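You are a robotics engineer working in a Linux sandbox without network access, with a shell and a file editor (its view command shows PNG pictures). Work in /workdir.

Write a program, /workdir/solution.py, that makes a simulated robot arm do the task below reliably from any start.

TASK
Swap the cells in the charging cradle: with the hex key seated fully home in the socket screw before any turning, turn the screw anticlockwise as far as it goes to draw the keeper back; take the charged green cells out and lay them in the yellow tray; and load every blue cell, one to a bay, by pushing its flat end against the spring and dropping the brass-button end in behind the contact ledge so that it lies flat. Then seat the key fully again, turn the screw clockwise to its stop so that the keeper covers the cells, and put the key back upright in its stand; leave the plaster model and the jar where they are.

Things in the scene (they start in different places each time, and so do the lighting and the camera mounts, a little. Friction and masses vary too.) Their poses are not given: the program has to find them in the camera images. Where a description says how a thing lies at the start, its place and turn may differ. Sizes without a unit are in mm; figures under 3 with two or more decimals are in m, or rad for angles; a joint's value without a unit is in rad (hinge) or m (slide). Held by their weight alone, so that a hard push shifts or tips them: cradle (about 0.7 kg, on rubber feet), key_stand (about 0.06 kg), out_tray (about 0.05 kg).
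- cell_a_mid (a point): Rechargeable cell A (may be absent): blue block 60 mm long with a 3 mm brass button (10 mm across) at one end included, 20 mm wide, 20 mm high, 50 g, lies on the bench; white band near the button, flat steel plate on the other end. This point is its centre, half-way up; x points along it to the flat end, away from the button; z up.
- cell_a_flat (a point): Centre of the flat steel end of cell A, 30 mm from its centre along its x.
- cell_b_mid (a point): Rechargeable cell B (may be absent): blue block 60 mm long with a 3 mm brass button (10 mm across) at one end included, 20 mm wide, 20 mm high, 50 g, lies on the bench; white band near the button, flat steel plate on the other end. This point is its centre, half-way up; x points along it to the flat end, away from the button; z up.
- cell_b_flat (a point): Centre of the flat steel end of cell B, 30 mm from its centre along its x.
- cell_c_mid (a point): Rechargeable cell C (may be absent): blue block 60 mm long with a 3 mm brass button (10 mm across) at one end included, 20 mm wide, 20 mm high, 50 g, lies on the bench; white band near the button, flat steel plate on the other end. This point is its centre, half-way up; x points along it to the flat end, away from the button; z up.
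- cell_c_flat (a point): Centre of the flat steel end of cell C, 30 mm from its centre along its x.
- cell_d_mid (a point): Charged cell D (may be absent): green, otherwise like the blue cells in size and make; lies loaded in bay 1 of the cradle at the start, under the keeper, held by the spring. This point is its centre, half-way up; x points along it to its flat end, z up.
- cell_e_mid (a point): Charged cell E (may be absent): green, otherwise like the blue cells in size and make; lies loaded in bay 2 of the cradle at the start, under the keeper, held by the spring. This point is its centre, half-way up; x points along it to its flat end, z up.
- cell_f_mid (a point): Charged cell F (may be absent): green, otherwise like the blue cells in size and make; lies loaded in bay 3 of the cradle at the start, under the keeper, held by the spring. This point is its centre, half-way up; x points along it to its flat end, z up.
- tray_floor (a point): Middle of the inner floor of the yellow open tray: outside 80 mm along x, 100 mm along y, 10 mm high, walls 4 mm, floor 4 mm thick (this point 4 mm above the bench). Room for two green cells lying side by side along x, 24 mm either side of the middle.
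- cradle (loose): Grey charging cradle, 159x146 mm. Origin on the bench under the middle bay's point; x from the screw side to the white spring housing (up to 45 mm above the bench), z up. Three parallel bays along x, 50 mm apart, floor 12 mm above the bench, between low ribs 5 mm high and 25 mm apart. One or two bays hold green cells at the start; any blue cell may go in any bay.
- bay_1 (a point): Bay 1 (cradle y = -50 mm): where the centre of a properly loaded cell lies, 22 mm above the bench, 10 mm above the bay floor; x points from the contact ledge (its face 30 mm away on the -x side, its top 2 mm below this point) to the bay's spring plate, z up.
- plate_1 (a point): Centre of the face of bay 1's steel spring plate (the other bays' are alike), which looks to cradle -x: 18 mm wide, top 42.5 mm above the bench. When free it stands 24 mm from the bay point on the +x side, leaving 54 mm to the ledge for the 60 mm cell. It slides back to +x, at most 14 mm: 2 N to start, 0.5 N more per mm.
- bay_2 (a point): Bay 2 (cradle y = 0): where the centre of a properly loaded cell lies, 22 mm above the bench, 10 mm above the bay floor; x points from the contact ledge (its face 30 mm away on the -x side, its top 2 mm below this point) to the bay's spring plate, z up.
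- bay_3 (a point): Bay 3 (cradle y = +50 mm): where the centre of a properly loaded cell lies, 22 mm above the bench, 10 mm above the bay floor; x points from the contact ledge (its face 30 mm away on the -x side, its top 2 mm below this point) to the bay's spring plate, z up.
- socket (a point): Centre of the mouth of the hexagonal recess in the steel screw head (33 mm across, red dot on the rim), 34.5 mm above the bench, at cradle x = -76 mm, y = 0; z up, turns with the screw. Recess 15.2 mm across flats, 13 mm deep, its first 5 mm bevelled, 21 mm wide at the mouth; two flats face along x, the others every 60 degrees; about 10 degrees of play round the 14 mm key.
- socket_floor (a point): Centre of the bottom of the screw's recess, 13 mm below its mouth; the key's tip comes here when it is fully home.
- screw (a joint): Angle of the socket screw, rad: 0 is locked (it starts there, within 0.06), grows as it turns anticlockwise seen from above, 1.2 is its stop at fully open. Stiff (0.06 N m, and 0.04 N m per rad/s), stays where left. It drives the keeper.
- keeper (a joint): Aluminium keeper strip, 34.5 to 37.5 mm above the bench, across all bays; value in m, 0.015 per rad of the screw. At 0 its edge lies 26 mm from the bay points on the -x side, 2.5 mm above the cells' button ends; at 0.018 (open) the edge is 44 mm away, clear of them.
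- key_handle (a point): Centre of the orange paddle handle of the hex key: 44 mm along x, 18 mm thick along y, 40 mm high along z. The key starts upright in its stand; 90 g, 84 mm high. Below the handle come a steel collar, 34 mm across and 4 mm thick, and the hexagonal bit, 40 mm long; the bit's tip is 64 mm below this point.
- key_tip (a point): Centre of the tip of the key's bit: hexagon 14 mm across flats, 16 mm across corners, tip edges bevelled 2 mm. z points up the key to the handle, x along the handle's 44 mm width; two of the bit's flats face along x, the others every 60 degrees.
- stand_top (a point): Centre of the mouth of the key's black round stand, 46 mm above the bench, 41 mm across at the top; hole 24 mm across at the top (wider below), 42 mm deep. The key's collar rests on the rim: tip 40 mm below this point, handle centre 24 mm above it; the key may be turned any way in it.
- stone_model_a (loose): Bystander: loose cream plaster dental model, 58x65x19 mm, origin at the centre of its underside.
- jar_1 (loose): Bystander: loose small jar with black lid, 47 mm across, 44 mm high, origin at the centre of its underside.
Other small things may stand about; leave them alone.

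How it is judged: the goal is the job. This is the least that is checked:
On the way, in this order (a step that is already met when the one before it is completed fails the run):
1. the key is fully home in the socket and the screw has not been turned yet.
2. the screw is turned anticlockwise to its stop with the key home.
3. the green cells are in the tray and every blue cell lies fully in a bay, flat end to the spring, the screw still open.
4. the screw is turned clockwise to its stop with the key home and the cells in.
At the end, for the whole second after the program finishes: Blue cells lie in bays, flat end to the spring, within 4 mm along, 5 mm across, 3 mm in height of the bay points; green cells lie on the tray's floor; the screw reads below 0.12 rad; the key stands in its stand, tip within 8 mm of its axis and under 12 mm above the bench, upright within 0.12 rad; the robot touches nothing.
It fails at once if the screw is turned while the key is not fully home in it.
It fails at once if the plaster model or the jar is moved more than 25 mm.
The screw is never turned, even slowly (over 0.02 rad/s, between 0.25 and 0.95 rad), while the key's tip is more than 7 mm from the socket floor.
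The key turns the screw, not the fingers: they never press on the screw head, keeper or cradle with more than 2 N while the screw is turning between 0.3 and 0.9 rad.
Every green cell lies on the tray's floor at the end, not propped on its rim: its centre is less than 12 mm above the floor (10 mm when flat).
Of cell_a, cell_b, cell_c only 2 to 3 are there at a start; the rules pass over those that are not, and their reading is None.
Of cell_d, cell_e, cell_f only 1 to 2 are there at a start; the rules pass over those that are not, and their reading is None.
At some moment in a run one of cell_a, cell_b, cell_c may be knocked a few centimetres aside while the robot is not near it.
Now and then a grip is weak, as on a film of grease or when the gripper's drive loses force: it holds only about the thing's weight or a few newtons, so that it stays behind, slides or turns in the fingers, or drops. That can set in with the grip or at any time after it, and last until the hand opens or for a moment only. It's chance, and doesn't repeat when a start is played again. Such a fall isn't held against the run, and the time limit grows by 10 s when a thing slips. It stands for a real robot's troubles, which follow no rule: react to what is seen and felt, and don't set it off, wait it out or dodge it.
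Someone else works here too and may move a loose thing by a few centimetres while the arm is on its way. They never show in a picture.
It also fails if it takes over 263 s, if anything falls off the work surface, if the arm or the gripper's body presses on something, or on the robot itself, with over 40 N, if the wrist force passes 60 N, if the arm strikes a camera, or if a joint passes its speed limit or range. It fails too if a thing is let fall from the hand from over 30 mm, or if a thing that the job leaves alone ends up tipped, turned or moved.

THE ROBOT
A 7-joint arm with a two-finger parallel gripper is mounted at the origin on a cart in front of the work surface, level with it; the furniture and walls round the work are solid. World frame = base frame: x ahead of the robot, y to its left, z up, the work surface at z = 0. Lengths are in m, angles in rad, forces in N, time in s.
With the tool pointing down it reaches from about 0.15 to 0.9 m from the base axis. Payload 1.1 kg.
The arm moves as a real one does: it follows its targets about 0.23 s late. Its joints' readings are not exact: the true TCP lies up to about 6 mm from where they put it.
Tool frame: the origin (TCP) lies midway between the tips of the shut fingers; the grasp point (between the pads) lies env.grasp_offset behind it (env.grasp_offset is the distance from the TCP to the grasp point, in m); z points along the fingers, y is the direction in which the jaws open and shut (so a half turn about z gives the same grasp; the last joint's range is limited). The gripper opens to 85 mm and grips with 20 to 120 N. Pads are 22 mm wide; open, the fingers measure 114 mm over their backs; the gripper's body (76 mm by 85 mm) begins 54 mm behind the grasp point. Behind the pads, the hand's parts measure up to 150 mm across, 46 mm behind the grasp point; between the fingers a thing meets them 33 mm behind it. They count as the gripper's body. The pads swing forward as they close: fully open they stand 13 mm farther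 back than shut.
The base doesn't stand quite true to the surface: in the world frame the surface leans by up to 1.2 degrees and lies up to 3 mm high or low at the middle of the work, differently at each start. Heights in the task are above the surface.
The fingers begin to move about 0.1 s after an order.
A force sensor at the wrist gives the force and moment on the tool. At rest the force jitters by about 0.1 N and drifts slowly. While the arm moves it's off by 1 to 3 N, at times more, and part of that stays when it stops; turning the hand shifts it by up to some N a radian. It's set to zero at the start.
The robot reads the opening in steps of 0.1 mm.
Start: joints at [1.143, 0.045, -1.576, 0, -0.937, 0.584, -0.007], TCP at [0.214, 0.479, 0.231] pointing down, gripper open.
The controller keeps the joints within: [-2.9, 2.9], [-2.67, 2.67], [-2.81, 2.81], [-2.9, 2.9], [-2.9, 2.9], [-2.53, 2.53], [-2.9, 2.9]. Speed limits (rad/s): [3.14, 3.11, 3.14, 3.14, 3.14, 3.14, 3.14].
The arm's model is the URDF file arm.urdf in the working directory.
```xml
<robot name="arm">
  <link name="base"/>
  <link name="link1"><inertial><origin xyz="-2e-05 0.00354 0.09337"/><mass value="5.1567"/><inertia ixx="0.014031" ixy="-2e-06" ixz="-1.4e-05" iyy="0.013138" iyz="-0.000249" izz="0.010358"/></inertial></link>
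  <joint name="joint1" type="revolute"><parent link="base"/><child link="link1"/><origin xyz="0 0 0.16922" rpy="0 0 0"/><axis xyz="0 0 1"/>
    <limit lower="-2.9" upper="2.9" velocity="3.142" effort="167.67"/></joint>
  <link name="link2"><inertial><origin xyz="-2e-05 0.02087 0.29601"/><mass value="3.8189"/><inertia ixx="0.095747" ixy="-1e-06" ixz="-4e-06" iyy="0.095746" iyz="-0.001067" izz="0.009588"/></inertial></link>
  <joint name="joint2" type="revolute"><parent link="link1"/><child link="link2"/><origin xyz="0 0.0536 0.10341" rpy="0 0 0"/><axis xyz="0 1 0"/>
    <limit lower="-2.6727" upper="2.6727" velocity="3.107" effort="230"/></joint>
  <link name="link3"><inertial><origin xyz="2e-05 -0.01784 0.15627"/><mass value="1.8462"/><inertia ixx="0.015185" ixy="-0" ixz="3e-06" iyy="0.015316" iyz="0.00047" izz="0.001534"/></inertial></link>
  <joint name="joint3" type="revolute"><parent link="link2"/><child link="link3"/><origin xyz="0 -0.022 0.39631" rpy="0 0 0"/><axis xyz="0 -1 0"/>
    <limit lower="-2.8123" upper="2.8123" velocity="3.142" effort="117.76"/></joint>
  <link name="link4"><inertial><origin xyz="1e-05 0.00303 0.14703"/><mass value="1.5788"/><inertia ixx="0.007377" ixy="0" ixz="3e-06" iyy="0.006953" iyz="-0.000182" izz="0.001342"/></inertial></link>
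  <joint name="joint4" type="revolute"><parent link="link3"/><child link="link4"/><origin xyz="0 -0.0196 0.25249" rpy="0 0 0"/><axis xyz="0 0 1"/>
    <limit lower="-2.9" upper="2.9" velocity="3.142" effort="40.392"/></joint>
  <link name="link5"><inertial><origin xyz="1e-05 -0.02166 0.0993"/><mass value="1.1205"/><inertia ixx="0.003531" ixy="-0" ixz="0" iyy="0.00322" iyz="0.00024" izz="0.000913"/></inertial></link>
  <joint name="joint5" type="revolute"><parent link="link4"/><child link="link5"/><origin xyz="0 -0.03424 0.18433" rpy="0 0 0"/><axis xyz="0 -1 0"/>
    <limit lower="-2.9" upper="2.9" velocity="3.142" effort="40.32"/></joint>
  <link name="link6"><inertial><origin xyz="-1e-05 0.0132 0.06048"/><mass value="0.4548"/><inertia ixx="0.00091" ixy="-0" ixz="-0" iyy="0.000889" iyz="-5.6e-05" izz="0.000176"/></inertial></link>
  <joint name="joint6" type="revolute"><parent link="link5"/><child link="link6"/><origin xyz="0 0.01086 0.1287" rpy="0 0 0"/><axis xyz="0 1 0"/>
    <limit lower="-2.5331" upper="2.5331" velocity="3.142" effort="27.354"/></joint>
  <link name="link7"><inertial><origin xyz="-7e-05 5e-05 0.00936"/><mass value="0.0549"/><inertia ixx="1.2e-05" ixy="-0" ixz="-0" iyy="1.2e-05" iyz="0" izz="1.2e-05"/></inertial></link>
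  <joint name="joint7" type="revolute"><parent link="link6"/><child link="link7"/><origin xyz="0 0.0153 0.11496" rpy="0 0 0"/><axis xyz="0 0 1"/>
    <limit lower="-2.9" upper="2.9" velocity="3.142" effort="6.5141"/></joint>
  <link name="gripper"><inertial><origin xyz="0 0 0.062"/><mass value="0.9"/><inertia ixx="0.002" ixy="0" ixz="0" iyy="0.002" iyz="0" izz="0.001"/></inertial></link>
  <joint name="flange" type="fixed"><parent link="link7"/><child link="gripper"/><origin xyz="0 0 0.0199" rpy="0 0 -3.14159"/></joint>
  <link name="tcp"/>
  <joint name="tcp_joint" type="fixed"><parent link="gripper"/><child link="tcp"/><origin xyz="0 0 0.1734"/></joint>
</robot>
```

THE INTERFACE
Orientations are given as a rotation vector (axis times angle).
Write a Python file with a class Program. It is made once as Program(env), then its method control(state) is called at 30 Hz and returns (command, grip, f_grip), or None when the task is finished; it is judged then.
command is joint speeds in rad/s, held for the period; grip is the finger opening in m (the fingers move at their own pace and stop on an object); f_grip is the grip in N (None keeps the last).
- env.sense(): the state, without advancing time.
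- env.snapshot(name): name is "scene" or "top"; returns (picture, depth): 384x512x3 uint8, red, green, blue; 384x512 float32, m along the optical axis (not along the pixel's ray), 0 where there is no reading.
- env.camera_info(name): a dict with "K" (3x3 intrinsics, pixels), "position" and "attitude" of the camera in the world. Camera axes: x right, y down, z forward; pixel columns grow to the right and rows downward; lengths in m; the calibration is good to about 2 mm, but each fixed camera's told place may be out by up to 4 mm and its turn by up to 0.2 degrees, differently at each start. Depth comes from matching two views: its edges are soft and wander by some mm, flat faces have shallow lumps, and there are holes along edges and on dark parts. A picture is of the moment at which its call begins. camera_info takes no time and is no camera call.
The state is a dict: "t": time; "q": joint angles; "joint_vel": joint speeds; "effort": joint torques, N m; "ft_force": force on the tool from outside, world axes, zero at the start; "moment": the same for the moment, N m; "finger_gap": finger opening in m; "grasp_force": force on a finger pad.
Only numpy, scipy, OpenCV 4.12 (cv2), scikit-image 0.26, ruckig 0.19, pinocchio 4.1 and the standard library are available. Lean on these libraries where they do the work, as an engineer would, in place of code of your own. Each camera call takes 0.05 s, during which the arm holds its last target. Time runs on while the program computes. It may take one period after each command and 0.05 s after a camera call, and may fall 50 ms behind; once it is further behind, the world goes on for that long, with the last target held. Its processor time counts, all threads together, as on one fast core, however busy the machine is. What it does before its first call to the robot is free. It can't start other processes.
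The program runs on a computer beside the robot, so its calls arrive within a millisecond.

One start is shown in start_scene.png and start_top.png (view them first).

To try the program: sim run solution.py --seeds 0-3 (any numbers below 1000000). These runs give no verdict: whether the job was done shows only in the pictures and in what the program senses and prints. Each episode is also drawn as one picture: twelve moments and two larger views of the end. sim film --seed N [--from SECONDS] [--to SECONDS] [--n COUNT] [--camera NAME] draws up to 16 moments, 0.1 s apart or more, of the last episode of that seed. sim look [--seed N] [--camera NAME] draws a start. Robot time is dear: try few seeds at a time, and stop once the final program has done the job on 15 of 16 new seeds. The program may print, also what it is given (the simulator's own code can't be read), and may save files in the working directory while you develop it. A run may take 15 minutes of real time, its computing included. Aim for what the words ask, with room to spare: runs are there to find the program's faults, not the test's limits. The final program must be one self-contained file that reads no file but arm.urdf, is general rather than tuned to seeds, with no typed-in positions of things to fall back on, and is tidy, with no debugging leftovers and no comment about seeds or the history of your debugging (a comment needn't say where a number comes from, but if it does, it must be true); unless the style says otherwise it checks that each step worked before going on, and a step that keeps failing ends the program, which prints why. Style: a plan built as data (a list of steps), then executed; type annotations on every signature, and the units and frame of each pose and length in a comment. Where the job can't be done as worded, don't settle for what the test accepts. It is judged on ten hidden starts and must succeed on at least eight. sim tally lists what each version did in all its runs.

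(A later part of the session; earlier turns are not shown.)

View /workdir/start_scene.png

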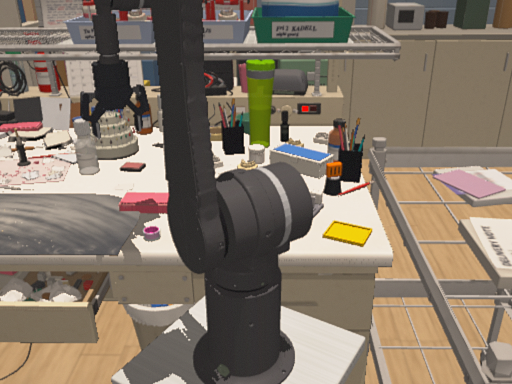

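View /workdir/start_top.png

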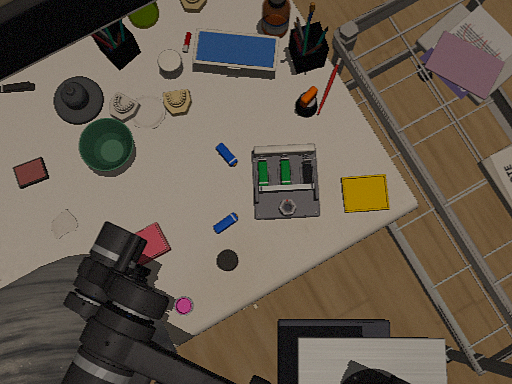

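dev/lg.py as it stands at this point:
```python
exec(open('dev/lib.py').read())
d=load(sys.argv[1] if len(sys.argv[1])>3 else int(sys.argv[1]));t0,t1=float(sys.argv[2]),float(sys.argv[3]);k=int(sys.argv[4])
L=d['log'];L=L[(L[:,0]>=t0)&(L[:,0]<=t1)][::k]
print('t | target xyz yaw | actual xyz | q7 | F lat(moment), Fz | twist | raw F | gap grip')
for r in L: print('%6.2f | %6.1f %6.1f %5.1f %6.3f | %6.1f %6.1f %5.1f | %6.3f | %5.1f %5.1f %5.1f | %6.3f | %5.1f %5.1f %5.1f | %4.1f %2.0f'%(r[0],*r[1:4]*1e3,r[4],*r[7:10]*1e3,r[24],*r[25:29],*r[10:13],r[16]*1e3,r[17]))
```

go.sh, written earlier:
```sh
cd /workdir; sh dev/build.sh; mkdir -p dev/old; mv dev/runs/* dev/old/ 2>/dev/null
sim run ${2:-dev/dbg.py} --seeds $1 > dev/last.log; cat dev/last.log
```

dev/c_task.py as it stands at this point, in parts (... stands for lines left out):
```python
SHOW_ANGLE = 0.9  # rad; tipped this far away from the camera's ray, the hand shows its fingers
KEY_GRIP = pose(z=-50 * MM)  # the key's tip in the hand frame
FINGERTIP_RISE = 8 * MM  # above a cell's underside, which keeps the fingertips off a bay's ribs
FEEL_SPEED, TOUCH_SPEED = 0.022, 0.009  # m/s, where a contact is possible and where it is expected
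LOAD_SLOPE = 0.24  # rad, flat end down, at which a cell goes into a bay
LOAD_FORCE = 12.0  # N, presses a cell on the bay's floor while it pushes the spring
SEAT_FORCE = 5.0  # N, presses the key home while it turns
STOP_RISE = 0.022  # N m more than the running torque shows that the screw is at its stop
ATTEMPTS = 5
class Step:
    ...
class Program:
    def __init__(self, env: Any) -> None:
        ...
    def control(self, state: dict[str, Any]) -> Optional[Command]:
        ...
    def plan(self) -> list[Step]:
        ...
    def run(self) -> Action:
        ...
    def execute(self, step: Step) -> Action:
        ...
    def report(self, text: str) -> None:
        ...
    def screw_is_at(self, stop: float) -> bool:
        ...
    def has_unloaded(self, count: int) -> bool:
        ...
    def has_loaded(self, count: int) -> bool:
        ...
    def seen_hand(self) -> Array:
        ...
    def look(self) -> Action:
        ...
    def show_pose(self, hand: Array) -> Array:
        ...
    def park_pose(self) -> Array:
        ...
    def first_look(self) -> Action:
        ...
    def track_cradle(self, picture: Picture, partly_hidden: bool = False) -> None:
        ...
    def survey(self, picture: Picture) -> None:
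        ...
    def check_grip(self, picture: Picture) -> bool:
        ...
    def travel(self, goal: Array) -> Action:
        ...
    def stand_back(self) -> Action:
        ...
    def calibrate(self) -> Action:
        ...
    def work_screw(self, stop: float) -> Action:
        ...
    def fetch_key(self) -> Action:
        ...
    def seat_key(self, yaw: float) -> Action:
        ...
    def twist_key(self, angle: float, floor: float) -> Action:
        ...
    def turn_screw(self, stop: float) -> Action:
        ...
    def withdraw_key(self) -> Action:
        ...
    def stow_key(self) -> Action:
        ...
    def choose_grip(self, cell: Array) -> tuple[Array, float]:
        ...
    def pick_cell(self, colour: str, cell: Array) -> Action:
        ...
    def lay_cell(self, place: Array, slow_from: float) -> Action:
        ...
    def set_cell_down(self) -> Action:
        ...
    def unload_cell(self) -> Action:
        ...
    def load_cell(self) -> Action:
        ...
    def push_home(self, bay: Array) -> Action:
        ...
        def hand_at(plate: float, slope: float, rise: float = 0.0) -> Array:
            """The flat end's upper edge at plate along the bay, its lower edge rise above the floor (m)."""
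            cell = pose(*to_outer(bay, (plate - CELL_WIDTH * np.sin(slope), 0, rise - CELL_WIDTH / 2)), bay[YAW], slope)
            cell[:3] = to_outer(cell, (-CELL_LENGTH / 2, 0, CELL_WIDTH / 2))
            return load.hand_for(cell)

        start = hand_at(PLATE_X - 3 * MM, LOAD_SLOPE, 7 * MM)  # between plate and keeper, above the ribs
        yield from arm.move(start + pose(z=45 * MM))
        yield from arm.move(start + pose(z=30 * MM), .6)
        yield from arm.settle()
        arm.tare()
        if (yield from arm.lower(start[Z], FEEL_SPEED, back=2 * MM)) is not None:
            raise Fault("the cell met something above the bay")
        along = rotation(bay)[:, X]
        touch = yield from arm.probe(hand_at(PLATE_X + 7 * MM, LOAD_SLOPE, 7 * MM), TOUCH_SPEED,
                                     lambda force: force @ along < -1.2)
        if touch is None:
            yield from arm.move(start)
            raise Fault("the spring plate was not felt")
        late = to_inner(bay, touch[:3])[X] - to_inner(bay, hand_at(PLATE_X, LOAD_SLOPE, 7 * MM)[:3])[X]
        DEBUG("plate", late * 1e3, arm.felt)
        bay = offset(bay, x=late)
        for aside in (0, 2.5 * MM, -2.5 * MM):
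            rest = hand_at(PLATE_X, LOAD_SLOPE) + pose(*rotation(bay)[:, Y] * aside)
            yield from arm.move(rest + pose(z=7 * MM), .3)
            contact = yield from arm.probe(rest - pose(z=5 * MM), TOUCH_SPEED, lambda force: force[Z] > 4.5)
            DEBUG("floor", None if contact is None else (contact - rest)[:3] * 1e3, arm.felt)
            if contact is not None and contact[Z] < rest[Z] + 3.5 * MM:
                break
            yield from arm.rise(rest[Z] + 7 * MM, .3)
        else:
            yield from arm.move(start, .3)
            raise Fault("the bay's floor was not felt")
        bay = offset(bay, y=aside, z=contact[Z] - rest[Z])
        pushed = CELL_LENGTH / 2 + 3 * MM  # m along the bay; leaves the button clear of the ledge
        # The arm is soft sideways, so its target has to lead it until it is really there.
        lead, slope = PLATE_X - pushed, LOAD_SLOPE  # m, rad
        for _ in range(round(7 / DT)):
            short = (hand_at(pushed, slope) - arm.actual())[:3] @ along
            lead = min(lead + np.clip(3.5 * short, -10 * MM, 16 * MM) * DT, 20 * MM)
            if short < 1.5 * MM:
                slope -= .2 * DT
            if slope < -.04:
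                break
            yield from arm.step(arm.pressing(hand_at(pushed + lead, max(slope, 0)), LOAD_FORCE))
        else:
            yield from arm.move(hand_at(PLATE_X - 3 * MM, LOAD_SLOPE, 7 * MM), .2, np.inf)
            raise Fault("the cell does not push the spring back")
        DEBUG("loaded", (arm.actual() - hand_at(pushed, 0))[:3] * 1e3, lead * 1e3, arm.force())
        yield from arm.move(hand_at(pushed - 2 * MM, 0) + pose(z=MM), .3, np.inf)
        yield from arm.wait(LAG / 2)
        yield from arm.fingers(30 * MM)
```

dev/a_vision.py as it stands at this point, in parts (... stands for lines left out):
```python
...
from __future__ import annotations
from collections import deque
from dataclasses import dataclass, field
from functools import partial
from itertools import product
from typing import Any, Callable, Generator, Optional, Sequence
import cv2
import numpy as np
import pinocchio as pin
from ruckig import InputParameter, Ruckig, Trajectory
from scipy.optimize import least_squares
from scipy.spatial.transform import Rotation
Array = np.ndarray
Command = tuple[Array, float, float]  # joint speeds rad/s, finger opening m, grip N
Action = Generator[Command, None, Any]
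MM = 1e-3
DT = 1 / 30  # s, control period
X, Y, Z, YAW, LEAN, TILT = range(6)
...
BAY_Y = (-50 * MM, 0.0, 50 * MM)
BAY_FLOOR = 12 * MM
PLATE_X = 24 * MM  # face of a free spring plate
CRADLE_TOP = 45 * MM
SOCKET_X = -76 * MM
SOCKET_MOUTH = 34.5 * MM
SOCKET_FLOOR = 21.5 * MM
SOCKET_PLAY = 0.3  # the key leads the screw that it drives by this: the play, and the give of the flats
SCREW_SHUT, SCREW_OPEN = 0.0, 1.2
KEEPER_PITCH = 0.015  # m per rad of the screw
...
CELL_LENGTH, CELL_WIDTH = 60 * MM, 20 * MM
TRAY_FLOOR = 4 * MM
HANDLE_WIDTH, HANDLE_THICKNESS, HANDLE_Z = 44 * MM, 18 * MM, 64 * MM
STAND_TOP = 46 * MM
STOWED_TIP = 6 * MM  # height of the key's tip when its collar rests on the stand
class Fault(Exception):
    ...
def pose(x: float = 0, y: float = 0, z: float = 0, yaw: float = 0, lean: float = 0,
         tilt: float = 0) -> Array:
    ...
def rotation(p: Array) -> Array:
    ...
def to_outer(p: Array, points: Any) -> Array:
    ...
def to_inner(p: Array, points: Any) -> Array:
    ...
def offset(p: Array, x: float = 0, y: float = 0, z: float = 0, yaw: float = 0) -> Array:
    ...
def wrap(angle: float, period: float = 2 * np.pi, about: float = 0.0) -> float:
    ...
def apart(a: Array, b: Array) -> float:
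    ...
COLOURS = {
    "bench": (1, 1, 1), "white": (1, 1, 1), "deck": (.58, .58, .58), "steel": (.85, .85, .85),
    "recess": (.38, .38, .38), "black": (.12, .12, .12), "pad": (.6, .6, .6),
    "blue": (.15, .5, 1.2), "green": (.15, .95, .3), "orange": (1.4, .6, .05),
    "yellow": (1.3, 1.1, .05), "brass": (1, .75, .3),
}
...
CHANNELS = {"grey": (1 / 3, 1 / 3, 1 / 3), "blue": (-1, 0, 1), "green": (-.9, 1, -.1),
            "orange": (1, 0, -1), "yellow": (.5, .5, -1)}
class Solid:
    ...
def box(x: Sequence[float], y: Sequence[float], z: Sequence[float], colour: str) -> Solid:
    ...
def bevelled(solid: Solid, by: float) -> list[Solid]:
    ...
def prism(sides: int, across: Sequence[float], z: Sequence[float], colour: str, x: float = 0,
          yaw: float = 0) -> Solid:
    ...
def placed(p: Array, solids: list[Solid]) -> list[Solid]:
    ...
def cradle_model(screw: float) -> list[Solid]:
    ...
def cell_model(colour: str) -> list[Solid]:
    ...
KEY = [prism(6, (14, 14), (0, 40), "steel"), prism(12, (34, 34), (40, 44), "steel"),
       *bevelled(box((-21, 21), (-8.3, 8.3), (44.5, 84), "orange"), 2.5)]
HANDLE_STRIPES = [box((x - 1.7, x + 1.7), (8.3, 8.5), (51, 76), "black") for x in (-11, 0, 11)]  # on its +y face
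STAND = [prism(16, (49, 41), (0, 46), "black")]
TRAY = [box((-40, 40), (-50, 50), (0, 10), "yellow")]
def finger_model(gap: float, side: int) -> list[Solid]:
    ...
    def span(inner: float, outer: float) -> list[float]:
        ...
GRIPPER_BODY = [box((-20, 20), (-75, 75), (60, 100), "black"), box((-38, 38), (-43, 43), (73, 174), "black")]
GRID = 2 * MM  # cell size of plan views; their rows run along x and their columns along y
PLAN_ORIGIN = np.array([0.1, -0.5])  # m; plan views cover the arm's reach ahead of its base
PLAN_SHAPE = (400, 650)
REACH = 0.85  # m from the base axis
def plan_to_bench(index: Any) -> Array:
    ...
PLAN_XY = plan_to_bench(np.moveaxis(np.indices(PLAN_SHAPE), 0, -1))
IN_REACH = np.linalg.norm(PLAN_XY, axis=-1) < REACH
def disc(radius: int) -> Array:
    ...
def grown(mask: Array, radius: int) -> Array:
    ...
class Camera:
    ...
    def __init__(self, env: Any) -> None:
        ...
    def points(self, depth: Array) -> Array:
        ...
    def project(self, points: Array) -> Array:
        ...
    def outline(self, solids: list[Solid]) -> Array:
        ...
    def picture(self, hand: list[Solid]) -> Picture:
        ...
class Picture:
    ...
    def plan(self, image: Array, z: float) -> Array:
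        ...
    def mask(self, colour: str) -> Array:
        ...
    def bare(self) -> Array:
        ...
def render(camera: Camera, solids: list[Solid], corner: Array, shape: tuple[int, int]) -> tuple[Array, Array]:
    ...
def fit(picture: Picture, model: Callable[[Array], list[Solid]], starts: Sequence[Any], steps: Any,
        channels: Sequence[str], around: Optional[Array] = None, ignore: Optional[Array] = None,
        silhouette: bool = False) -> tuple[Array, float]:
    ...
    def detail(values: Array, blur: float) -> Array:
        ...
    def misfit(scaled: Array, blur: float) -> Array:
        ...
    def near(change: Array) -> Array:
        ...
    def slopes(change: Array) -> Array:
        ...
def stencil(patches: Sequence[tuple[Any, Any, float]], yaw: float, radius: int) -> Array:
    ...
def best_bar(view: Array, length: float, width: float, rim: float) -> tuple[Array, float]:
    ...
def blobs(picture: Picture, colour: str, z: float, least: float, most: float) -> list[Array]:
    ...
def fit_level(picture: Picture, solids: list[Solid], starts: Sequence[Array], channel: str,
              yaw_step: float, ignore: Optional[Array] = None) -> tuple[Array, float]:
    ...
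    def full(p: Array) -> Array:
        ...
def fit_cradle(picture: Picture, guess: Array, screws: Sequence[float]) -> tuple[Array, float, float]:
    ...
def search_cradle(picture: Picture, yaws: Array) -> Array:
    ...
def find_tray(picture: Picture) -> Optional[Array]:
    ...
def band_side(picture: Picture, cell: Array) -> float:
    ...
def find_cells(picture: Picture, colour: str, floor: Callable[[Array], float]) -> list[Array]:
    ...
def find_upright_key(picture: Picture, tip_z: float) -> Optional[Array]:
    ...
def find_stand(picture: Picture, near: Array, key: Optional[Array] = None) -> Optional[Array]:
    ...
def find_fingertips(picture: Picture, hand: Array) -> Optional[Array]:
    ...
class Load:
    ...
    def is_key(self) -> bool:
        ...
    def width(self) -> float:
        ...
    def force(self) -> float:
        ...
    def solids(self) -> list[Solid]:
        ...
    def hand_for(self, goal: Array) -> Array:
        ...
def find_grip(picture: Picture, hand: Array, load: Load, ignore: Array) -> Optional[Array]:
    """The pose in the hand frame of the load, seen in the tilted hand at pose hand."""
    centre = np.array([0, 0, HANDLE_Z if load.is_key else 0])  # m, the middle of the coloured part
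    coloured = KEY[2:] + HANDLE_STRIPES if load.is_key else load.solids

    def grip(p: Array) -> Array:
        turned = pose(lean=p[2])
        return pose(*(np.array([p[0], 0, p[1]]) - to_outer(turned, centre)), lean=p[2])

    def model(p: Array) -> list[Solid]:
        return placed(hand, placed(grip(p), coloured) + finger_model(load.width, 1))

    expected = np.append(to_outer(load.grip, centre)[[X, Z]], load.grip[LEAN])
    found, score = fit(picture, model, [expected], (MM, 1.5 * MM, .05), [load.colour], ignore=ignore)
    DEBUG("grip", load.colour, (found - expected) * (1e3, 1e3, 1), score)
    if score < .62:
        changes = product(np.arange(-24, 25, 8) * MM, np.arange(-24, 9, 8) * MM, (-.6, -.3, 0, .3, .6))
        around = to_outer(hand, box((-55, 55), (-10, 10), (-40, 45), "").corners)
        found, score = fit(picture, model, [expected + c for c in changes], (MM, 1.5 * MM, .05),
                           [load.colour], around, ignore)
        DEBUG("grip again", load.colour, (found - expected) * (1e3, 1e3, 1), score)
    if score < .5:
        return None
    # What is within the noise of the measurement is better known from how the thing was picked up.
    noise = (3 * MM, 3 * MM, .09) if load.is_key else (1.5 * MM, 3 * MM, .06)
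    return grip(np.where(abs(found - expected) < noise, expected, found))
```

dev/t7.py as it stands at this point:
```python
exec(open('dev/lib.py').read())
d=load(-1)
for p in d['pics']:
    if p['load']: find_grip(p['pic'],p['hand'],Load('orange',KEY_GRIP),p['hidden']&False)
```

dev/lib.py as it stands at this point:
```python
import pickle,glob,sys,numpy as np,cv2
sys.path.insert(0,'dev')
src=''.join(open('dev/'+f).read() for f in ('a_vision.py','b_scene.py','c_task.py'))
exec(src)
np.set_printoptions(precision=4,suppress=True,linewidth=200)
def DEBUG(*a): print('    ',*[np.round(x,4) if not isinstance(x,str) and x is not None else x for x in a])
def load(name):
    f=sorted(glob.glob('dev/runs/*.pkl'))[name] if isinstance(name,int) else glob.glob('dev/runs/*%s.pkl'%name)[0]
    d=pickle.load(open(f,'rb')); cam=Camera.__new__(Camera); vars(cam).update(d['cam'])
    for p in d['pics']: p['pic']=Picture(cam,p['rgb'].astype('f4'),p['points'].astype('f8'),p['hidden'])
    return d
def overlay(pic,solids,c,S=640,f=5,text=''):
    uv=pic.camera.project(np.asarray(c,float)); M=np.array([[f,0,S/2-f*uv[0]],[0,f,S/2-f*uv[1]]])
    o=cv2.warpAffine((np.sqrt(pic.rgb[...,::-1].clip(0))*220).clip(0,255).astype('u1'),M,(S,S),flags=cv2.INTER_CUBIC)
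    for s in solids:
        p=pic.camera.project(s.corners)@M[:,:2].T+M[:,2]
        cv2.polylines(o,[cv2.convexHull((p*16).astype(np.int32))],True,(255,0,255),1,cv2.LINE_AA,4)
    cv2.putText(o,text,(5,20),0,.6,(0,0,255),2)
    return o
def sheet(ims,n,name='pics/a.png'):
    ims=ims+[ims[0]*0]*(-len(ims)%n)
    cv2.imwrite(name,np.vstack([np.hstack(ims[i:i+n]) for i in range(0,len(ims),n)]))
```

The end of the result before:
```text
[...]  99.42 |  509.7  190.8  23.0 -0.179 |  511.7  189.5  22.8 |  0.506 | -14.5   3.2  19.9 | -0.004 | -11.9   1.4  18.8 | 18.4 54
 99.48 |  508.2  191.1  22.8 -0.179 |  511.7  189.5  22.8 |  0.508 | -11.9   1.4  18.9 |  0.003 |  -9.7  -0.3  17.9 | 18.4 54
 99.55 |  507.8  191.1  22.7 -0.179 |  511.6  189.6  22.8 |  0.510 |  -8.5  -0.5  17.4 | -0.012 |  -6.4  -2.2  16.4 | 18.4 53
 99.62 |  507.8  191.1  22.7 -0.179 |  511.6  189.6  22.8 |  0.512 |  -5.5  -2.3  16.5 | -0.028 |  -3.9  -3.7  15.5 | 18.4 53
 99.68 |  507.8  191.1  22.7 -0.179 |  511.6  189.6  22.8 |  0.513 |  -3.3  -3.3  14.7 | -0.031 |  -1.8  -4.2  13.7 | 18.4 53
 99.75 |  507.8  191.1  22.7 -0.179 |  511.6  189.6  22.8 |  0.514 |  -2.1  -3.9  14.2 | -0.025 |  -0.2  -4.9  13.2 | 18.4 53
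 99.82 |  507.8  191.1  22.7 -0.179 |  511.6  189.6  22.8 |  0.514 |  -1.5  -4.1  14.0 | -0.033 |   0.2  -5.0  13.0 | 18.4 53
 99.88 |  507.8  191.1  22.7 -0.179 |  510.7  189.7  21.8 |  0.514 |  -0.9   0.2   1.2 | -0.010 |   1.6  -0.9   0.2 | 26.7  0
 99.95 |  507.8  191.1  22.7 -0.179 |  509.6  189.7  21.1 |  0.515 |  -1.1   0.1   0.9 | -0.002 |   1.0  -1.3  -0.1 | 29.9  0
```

```bash
cd /workdir && python - <<'E'
import re
p='dev/c_task.py';s=open(p).read()
s=s.replace("""        lead, slope = PLATE_X - pushed, LOAD_SLOPE  # m, rad
        for _ in range(round(7 / DT)):
            short = (hand_at(pushed, slope) - arm.actual())[:3] @ along
            lead = min(lead + np.clip(3.5 * short, -10 * MM, 16 * MM) * DT, 20 * MM)
""","""        # That lead also bears down on the cell, which the relief makes up for.
        lead, relief, slope = PLATE_X - pushed, 0.0, LOAD_SLOPE  # m, m, rad
        for _ in range(round(7 / DT)):
            short = (hand_at(pushed, slope) - arm.actual())[:3] @ along
            lead = min(lead + np.clip(3.5 * short, -10 * MM, 16 * MM) * DT, 16 * MM)
            relief = np.clip(relief + .35 * MM * (arm.force()[Z] - LOAD_FORCE - 3) * DT, 0, 5 * MM)
""")
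s=s.replace("arm.pressing(hand_at(pushed + lead, max(slope, 0)), LOAD_FORCE))","arm.pressing(hand_at(pushed + lead, max(slope, 0), relief), LOAD_FORCE))")
s=s.replace("""lead * 1e3, arm.force())
        yield from arm.move(hand_at(pushed - 2""","""lead * 1e3, relief * 1e3, arm.force())
        yield from arm.move(hand_at(pushed - 2""")
open(p,'w').write(s)
p='dev/a_vision.py';s=open(p).read()
s=s.replace("(1.5 * MM, 3 * MM, .06)","(1.5 * MM, 4.5 * MM, .06)").replace("(3 * MM, 3 * MM, .09)","(3.5 * MM, 3 * MM, .09)")
open(p,'w').write(s)
E
cat > dev/ev.py <<'E'
exec(open('dev/lib.py').read())
for f in sorted(glob.glob('dev/runs/*.pkl')):
    L=pickle.load(open(f,'rb'))['log'];t=L[:,0];gap=L[:,16]*1e3;g=L[:,17]
    weak=(g>.3)&(g<20)&(gap>14)&(gap<26)
    runs=[];i=0
    while i<len(t):
        if weak[i]:
            j=i
            while j<len(t) and weak[j]: j+=1
            if j-i>5: runs.append('%.1f-%.1f(%.1fN)'%(t[i],t[j-1],np.median(g[i:j])))
            i=j
        i+=1
    F=np.linalg.norm(L[:,10:13],axis=1)
    print(f[-8:-4],'weak',runs,'peak %.0f at %.1f'%(F.max(),t[F.argmax()]))
E
sh dev/go.sh 2-5; python dev/ev.py
```

```text
seed 2: ran (172.68 s, 7.37 s of it while the program computed)
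  peaks (forces smoothed over 0.04 s; joint_speed as a share of its limit): {'wrist_N': 27.55, 'joint_speed': 0.73}; upsets: ['out_tray was moved 19 mm at 13.8 s', 'cell_c knocked at 51.5 s']
  printed:
    dev/runs/1799225104383
       1.6 s  match the arm to the camera
      12.1 s  open the keeper
      45.2 s  lay green cell 1 in the tray
      58.9 s  load blue cell 1
      64.7 s    the load slipped out of the fingers
      68.1 s  load blue cell 1
      88.8 s  load blue cell 2
     109.8 s  load blue cell 3
     115.1 s    the load slipped out of the fingers
     117.7 s  load blue cell 3
     137.1 s  shut the keeper
     170.6 s  finished
seed 3: ran (161.51 s, 6.52 s of it while the program computed)
  peaks (forces smoothed over 0.04 s; joint_speed as a share of its limit): {'wrist_N': 28.75, 'joint_speed': 0.72}; upsets: ['out_tray was moved 25 mm at 3.4 s', 'cell_c knocked at 35.3 s']
  printed:
    dev/runs/1799225104448
       1.6 s  match the arm to the camera
      12.7 s  open the keeper
      46.6 s  lay green cell 1 in the tray
      60.8 s  lay green cell 2 in the tray
      74.7 s  load blue cell 1
      97.0 s  load blue cell 2
     102.2 s    the load slipped out of the fingers
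     104.6 s  load blue cell 2
     124.1 s  shut the keeper
     159.4 s  finished
seed 4: ran (160.05 s, 6.63 s of it while the program computed)
  peaks (forces smoothed over 0.04 s; joint_speed as a share of its limit): {'wrist_N': 32.53, 'joint_speed': 0.73}
  printed:
    dev/runs/1799225104376
       1.5 s  match the arm to the camera
      13.5 s  open the keeper
      48.4 s  lay green cell 1 in the tray
      62.5 s  load blue cell 1
      82.5 s  load blue cell 2
     102.1 s  load blue cell 3
     124.2 s  shut the keeper
     157.9 s  finished
seed 5: ran (168.02 s, 6.91 s of it while the program computed)
  peaks (forces smoothed over 0.04 s; joint_speed as a share of its limit): {'wrist_N': 33.01, 'joint_speed': 0.73}; upsets: ['cell_c knocked at 54.2 s']
  printed:
    dev/runs/1799225104443
       1.5 s  match the arm to the camera
      12.8 s  open the keeper
      47.1 s  lay green cell 1 in the tray
      53.3 s    the load slipped out of the fingers
      56.2 s  lay green cell 1 in the tray
      70.6 s  load blue cell 1
      90.0 s  load blue cell 2
     110.0 s  load blue cell 3
     129.8 s  shut the keeper
     165.9 s  finished
seed 2 drawn, picture: /workdir/pics/film_23_2.png
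seed 3 drawn, picture: /workdir/pics/film_23_3.png
seed 4 drawn, picture: /workdir/pics/film_23_4.png
seed 5 drawn, picture: /workdir/pics/film_23_5.png
4 run
4376 weak [] peak 33 at 98.3
4383 weak ['64.2-64.7(1.9N)', '114.6-115.0(3.2N)'] peak 28 at 85.2
4443 weak ['52.5-53.3(2.5N)'] peak 33 at 106.0
4448 weak ['101.7-102.1(2.1N)'] peak 29 at 92.1
```

View /workdir/pics/film_23_3.png

```bash
cd /workdir && grep -hE "grasp|grip |peck|stop|stow|plate|floor|loaded|lay |choose|survey|^[0-9]" dev/runs/*4383.txt dev/runs/*4443.txt | cut -c1-170; grep -hE "loaded|stop|peck|grip " dev/runs/*4376.txt dev/runs/*4448.txt; python dev/lg.py 4383 63.6 65 2
```

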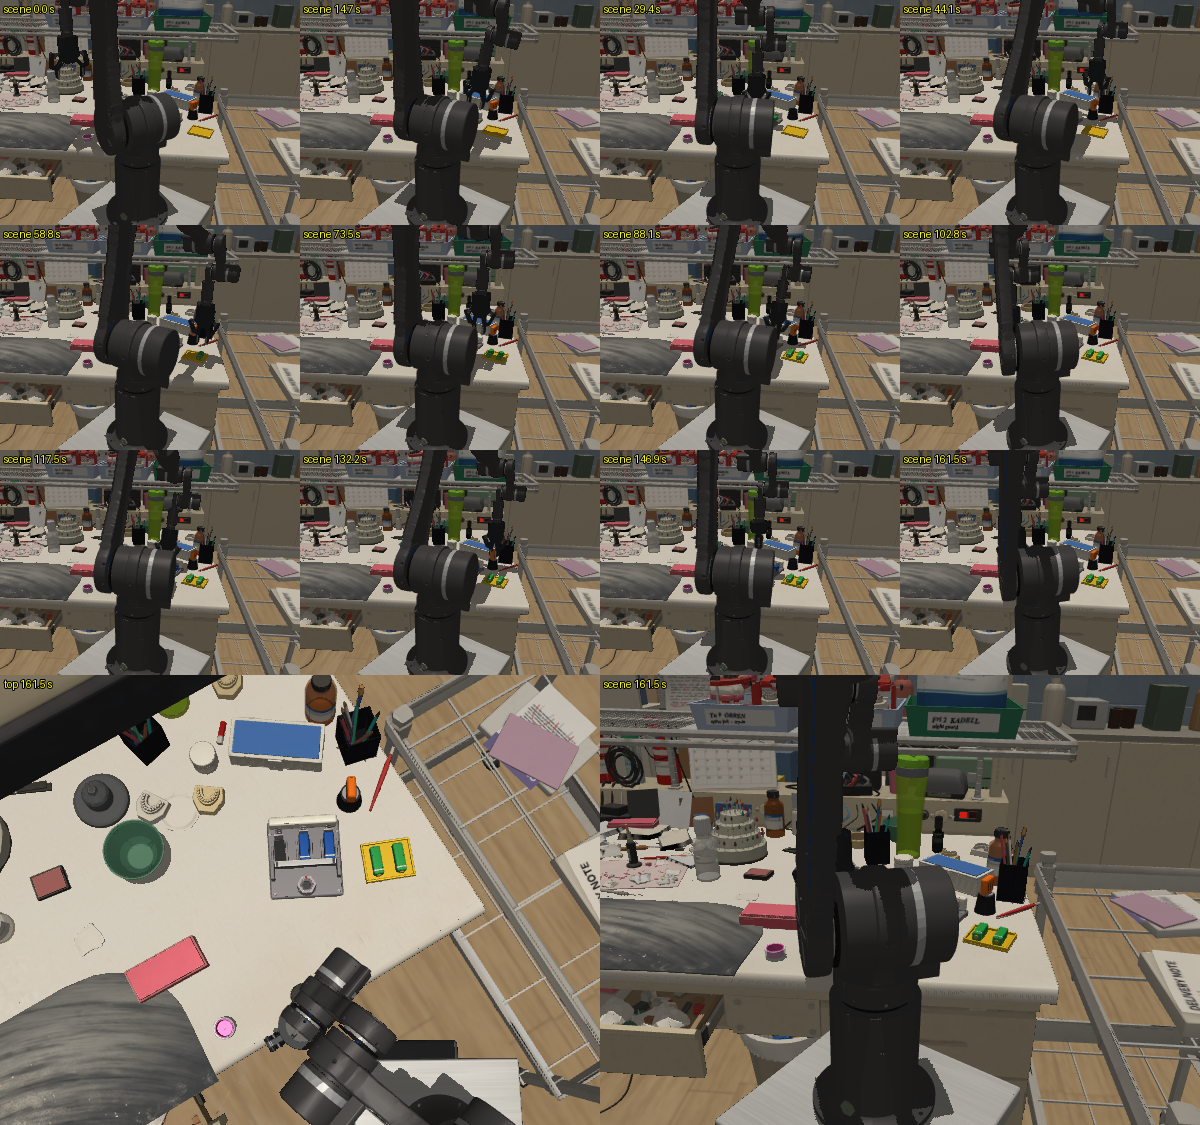

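```text
        1.6 survey [[0.9073, 0.6545]] []
1.6 match the arm to the camera
        12.1 survey [[0.9167, 0.6685]] []
12.1 open the keeper
        18.9 grasp 17.228 58.718 [-0.6542, -0.1357, 1.9338]
        22.2 grip orange [-1.0556, 0.1658, -0.0094] 0.9309
        27.4 peck [0.7092, 0.1519, 1.4045] [-1.2566, -0.857, 7.5941]
        31.4 stop -0.0126 0.0535 0.0791 [0.1371, 0.767, 1.4198]
        36.1 grip orange [-0.239, 0.7253, 0.0026] 0.9018
        41.8 stow [0.6986, -0.0147, -0.0309]
        45.2 survey [[0.7513, 0.6209]] []
45.2 lay green cell 1 in the tray
        45.2 choose 6.0 [-0.006, 0.0, 0.002, 0.0, 0.0, 0.0] 0.042
        50.0 grasp 18.542 52.0845 [-2.8107, -3.3411, 15.5114]
        55.8 lay [0.7162, -0.3638, 1.0217]
        58.9 survey [] [[-1.29, -21.6586]]
58.9 load blue cell 1
        58.9 choose 6.0 [-0.006, 0.0, 0.002, 0.0, 0.0, 0.0] 0.042
        64.1 grasp 18.396 52.9615 [-1.6972, -2.2816, 14.1229]
64.7   the load slipped out of the fingers
        68.1 survey [] [[-1.2658, -21.7287]]
68.1 load blue cell 1
        68.1 choose 6.0 [-0.006, 0.0, 0.002, 0.0, 0.0, 0.0] 0.042
        73.4 grasp 18.396 53.0049 [-1.8142, -2.1292, 14.0042]
        76.8 grip blue [2.7389, -1.7608, -0.016] 0.7766
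        81.6 plate 1.1621 [-1.2948, 0.7988, -0.9352]
        82.7 floor [0.7101, 0.0789, 0.5976] [-4.3625, 1.3274, 6.3601]
        85.3 loaded [1.9015, -0.9846, 1.662] 6.3502 1.4805 [-12.7026, 4.7088, 11.5396]
        88.8 survey [[0.5072, -48.6864]] [[-1.2832, -21.6569]]
88.8 load blue cell 2
        88.8 choose 6.0 [-0.006, 0.0, 0.002, 0.0, 0.0, 0.0] 0.042
        94.3 grasp 18.396 52.8894 [-1.9674, -1.9579, 11.5129]
        97.6 grip blue [2.7981, -2.4107, 0.0163] 0.7638
        102.5 plate 1.2487 [-1.2317, 0.5671, -0.6357]
        103.7 floor [0.7193, 0.0942, 0.5539] [-4.2318, 0.9779, 5.913]
        106.2 loaded [0.3734, -0.9313, 1.6709] 8.2331 1.8109 [-18.507, 5.2052, 18.1947]
        109.8 survey [[0.5647, -48.4982], [0.9844, 1.5542]] [[-1.1575, -21.6911]]
109.8 load blue cell 3
        109.8 choose 6.0 [-0.006, 0.0, 0.002, 0.0, 0.0, 0.0] 0.042
        114.5 grasp 18.396 52.5747 [-2.0905, -1.9243, 11.2548]
115.1   the load slipped out of the fingers
        117.7 survey [[0.4029, -48.4516], [0.682, 1.5913]] [[-1.2401, -21.6778]]
117.7 load blue cell 3
        117.7 choose 6.0 [-0.006, 0.0, 0.002, 0.0, 0.0, 0.0] 0.042
        122.0 grasp 18.396 52.5794 [-2.0685, -1.8708, 11.4774]
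        124.9 grip blue [-1.6556, -3.796, 0.0284] 0.7628
        129.9 plate 1.7181 [-1.9171, 1.4503, -0.965]
        131.0 floor [0.628, 0.0953, 0.8566] [-4.2994, 0.9318, 5.844]
        133.5 loaded [1.5587, -1.2084, 1.6121] 7.5605 1.6239 [-17.7744, 4.5866, 17.6354]
        137.1 survey [[0.3802, -48.1827], [0.4985, 1.8428], [0.4971, 51.4151]] [[-1.2745, -21.6763]]
137.1 shut the keeper
        144.1 grasp 17.228 58.7967 [-0.1041, 0.0051, 1.0632]
        147.2 grip orange [-1.8846, -0.2058, -0.009] 0.8688
        152.3 peck [0.697, 0.1306, 1.4007] [-1.3279, -0.8665, 8.4852]
        156.8 stop -0.0109 0.0825 0.1053 [-0.4564, -1.1536, 1.4236]
        161.5 grip orange [-1.6602, 0.6689, -0.0259] 0.898
        167.2 stow [0.6742, -0.0308, -0.0614]
        170.6 survey [[1.5954, -48.0839], [1.4594, 1.9764], [1.3439, 51.5574]] [[-1.4372, -21.693]]
170.6 finished
        1.5 survey [[2.3512, 0.0544]] []
1.5 match the arm to the camera
        12.8 survey [[2.1876, 0.0648]] []
12.8 open the keeper
        19.5 grasp 17.228 58.9711 [0.4636, -0.0238, -0.3285]
        22.7 grip orange [0.1216, -0.6199, -0.003] 0.8168
        27.2 peck [0.5098, 0.0379, 7.2437] [-0.9035, -2.0637, 5.6199]
        29.0 peck [0.381, -1.1419, 1.2034] [-1.7052, -0.818, 9.852]
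        33.3 stop -0.0283 0.0326 0.0779 [2.3574, -3.4422, 1.2526]
        38.1 grip orange [-0.6497, 0.0731, -0.0037] 0.7631
        43.7 stow [0.6678, -0.0734, 0.1743]
        47.1 survey [[1.3125, 0.0778]] []
47.1 lay green cell 1 in the tray
        47.1 choose 6.0 [-0.006, 0.0, 0.002, 0.0, 0.0, 0.0] 0.034
        52.3 grasp 18.542 50.769 [-4.3605, -3.9661, 17.4461]
53.3   the load slipped out of the fingers
        56.2 survey [[1.4489, -0.7477]] []
56.2 lay green cell 1 in the tray
        56.2 choose 6.0 [-0.006, 0.0, 0.002, 0.0, 0.0, 0.0] 0.034
        61.5 grasp 18.542 50.662 [-4.649, -3.9252, 20.6594]
        67.3 lay [0.6977, -0.1509, 0.6315]
        70.6 survey [] [[-0.9004, -22.9028]]
70.6 load blue cell 1
        70.6 choose 6.0 [-0.006, 0.0, 0.002, 0.0, 0.0, 0.0] 0.042
        75.1 grasp 18.396 53.0856 [-1.8288, -2.1332, 12.8507]
        77.9 grip blue [0.7309, -2.7647, -0.0512] 0.6508
        82.6 plate 0.2484 [-1.6703, -0.6353, -1.0593]
        83.7 floor [0.9287, 0.1901, 0.7993] [-3.395, 0.5902, 4.5782]
        86.5 loaded [0.1075, -0.5436, 1.4145] 9.0988 1.9048 [-20.6253, 5.4448, 18.7303]
        90.0 survey [[0.9118, -51.0481]] [[-1.0682, -22.9257]]
90.0 load blue cell 2
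        90.0 choose 6.0 [-0.006, 0.0, 0.002, 0.0, 0.0, 0.0] 0.042
        94.8 grasp 18.396 52.9546 [-2.2697, -1.4615, 12.3026]
        97.8 grip blue [2.545, -2.5115, -0.0081] 0.6952
        102.6 plate 0.9756 [-1.5856, 0.555, -1.151]
        103.8 floor [0.6697, 0.113, 0.4872] [-4.0377, 0.7922, 5.1797]
        106.5 loaded [3.8927, -1.5864, 1.4945] 8.9845 2.0769 [-17.84, 2.9111, 18.2482]
        110.0 survey [[1.8135, -50.9978], [1.3248, -1.8304]] [[-1.0355, -22.9192]]
110.0 load blue cell 3
        110.0 choose 6.0 [-0.006, 0.0, 0.002, 0.0, 0.0, 0.0] 0.042
        114.5 grasp 18.396 52.9827 [-2.0371, -1.5235, 14.7153]
        117.3 grip blue [-2.9216, -2.2365, -0.048] 0.6786
        122.3 plate 0.821 [-1.1985, 0.3069, -0.1942]
        123.5 floor [0.6444, 0.1271, -0.1383] [-3.7615, 0.6166, 5.5199]
        126.2 loaded [1.9773, -1.3482, 1.4387] 9.4727 2.162 [-21.3166, 4.7844, 17.8725]
        129.8 survey [[1.5339, -51.258], [1.7752, -2.0421], [1.6163, 47.4578]] [[-1.0749, -22.8805]]
129.8 shut the keeper
        137.5 grasp 17.228 58.7935 [-0.393, 1.1793, 2.0004]
        140.8 grip orange [-0.2961, 0.0618, -0.0159] 0.7915
        145.2 peck [0.6535, 0.3355, 7.7276] [-2.1216, 1.3149, 6.4682]
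        147.1 peck [-0.3362, 1.056, 0.9008] [-1.2931, -0.2375, 5.0974]
        151.4 stop -0.039 0.0429 0.083 [0.2501, 3.183, 0.8336]
        156.2 grip orange [-1.7425, 0.1737, -0.0169] 0.7276
        161.9 stow [0.6913, -0.0708, -0.5313]
        165.9 survey [[2.1977, -51.2506], [2.1407, -2.0356], [2.1068, 47.4791]] [[-0.9646, -22.8582]]
165.9 finished
        24.2 grip orange [-0.8666, -0.4312, -0.0138] 0.8659
        28.7 peck [0.9301, 0.0824, 7.6046] [0.0893, -1.822, 5.1706]
        30.5 peck [1.1041, -1.0142, 1.6255] [-1.3012, -1.0328, 9.3534]
        34.7 stop 0.006 0.042 0.0789 [2.0841, -1.88, 1.6575]
        39.4 grip orange [-1.284, 0.2326, 0.0009] 0.8629
        70.4 grip blue [0.2812, -3.0582, -0.0161] 0.6296
        79.0 loaded [2.1937, -1.3668, 1.3046] 8.3373 1.7544 [-18.3001, 7.3406, 16.853]
        89.8 grip blue [-2.3218, -2.3903, -0.005] 0.6387
        98.5 loaded [3.8749, -2.4266, 1.3431] 9.8303 1.8637 [-17.3997, 6.0389, 13.9873]
        111.9 grip blue [1.1262, -2.7139, 0.0157] 0.664
        120.6 loaded [1.6642, -1.4346, 1.1058] 9.2417 1.6256 [-20.4591, 6.6281, 17.3398]
        134.4 grip orange [-2.0385, -0.7069, -0.0238] 0.8008
        139.6 peck [0.6364, 0.2218, 1.3902] [-1.1893, -0.9288, 7.5599]
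        143.8 stop 0.0061 0.0626 0.0871 [0.271, 0.6602, 1.3706]
        148.5 grip orange [-2.5847, 0.2565, -0.0244] 0.799
        23.0 grip orange [0.1953, -0.3089, 0.0073] 0.8953
        28.2 peck [0.6387, 0.3059, 0.886] [-1.3032, -1.1119, 8.4131]
        32.5 stop -0.0062 0.077 0.1002 [0.8934, -0.1457, 0.8836]
        37.1 grip orange [-0.0448, 0.0943, -0.0063] 0.8574
        84.7 grip blue [1.1314, -2.0092, -0.0062] 0.7891
        93.2 loaded [0.04, -0.5541, 1.2121] 8.5126 1.6168 [-18.1031, 2.1668, 17.576]
        111.6 grip blue [-0.6987, -2.147, -0.0261] 0.7955
        120.4 loaded [1.5459, -0.8025, 1.6815] 6.7749 1.8572 [-16.4798, 1.4601, 16.0211]
        135.2 grip orange [-0.7545, -0.3521, -0.0307] 0.8415
        140.5 peck [0.3592, 0.2083, 0.8501] [-2.2793, -1.379, 8.3505]
        144.9 stop -0.013 0.0698 0.0938 [-0.1893, 0.073, 0.8154]
        149.6 grip orange [-1.3296, -0.1066, -0.0224] 0.8349
t | target xyz yaw | actual xyz | q7 | F lat(moment), Fz | twist | raw F | gap grip
 63.60 |  458.3  360.3   8.0 -2.131 |  458.9  360.4   9.2 |  2.778 |  -0.0   0.0   0.2 |  0.006 |   0.0  -0.1  -0.0 | 42.0  0
 63.67 |  458.3  360.3   8.0 -2.131 |  459.0  360.4   9.0 |  2.778 |   0.0   0.1   0.5 |  0.024 |  -0.3  -0.3   0.3 | 42.0  0
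 63.73 |  458.3  360.3   8.0 -2.131 |  459.0  360.4   8.9 |  2.778 |  -0.0   0.1   0.2 | -0.001 |  -0.4  -0.4   0.0 | 42.0  0
 63.80 |  458.3  360.3   8.0 -2.131 |  459.1  360.5   8.9 |  2.778 |  -0.0   0.1   0.4 |  0.016 |  -0.5   0.0   0.2 | 38.4  0
 63.87 |  458.3  360.3   8.0 -2.131 |  459.1  360.5   8.8 |  2.778 |  -0.0   0.0   0.5 |  0.008 |  -0.5  -0.1   0.3 | 28.8  0
 63.93 |  458.3  360.3   8.0 -2.131 |  459.1  360.5   8.9 |  2.778 |  -2.6  -2.6  17.2 | -0.023 |  -2.7  -3.0  16.9 | 19.0 32
 64.00 |  458.3  360.3   8.0 -2.131 |  459.3  360.6   9.0 |  2.778 |  -1.7  -2.2  13.5 |  0.016 |  -2.0  -2.4  13.3 | 18.4 53
 64.07 |  458.3  360.3   8.0 -2.131 |  459.3  360.6   9.0 |  2.778 |  -1.7  -2.3  14.1 |  0.012 |  -2.1  -2.6  13.9 | 18.4 53
 64.13 |  458.3  360.3   8.9 -2.131 |  459.3  360.7   8.8 |  2.778 |   0.3  -0.0   0.4 |  0.006 |  -0.5  -0.3   0.2 | 18.4 52
 64.20 |  458.3  360.3  12.0 -2.131 |  459.3  360.7   8.8 |  2.778 |   0.0   0.0  -0.1 |  0.008 |  -0.6  -0.2  -0.3 | 19.9  6
 64.27 |  458.3  360.3  16.4 -2.131 |  459.3  360.7   8.8 |  2.778 |  -0.0   0.1   0.2 |  0.008 |  -0.4  -0.2   0.0 | 20.0  2
 64.33 |  458.3  360.3  20.4 -2.131 |  459.3  360.7   8.8 |  2.778 |  -0.1   0.1   0.2 |  0.014 |  -0.6  -0.3  -0.0 | 20.0  2
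 64.40 |  458.3  360.3  22.6 -2.131 |  459.3  360.6   9.2 |  2.778 |   0.4   0.1   0.2 |  0.009 |  -0.1  -0.1  -0.0 | 20.0  2
 64.47 |  458.3  360.3  23.0 -2.131 |  458.1  359.8  11.2 |  2.778 |   0.1  -0.1  -0.1 |  0.008 |  -0.2  -0.5  -0.3 | 20.0  2
 64.53 |  458.3  360.3  23.1 -2.131 |  457.2  359.2  14.0 |  2.778 |   0.2  -0.2   0.3 |  0.009 |  -0.6  -0.6   0.1 | 20.0  2
 64.60 |  458.3  360.3  24.9 -2.131 |  457.1  359.2  17.0 |  2.778 |  -0.1   0.2   0.6 |  0.007 |  -0.8   0.1   0.4 | 20.0  1
 64.67 |  458.3  360.3  31.5 -2.131 |  457.6  359.6  19.5 |  2.778 |  -0.1   0.1   0.3 |  0.012 |  -0.5   0.6   0.1 | 19.6  1
 64.73 |  458.3  360.3  36.8 -2.131 |  458.0  360.0  21.7 |  2.778 |   0.1   0.1   0.4 | -0.012 |  -0.6   0.6   0.2 |  9.5  0
 64.80 |  458.3  360.3  37.7 -2.131 |  457.9  360.0  24.8 |  2.778 |   0.1   0.0   0.7 |  0.008 |  -0.3   0.6   0.4 |  0.4  0
 64.87 |  458.3  360.3  40.4 -2.131 |  458.1  360.3  29.1 |  2.778 |  -0.0  -0.0   1.1 | -0.012 |  -0.9   0.7   0.9 |  0.0  0
 64.93 |  458.3  360.3  43.8 -2.131 |  458.7  360.8  33.1 |  2.778 |   0.1  -0.1   0.7 |  0.022 |  -1.1  -0.0   0.4 |  0.0  0
 65.00 |  458.3  360.3  46.2 -2.131 |  458.8  361.0  36.4 |  2.778 |   0.0  -0.0   0.1 |  0.001 |  -0.7   0.3  -0.2 |  0.0  0
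```

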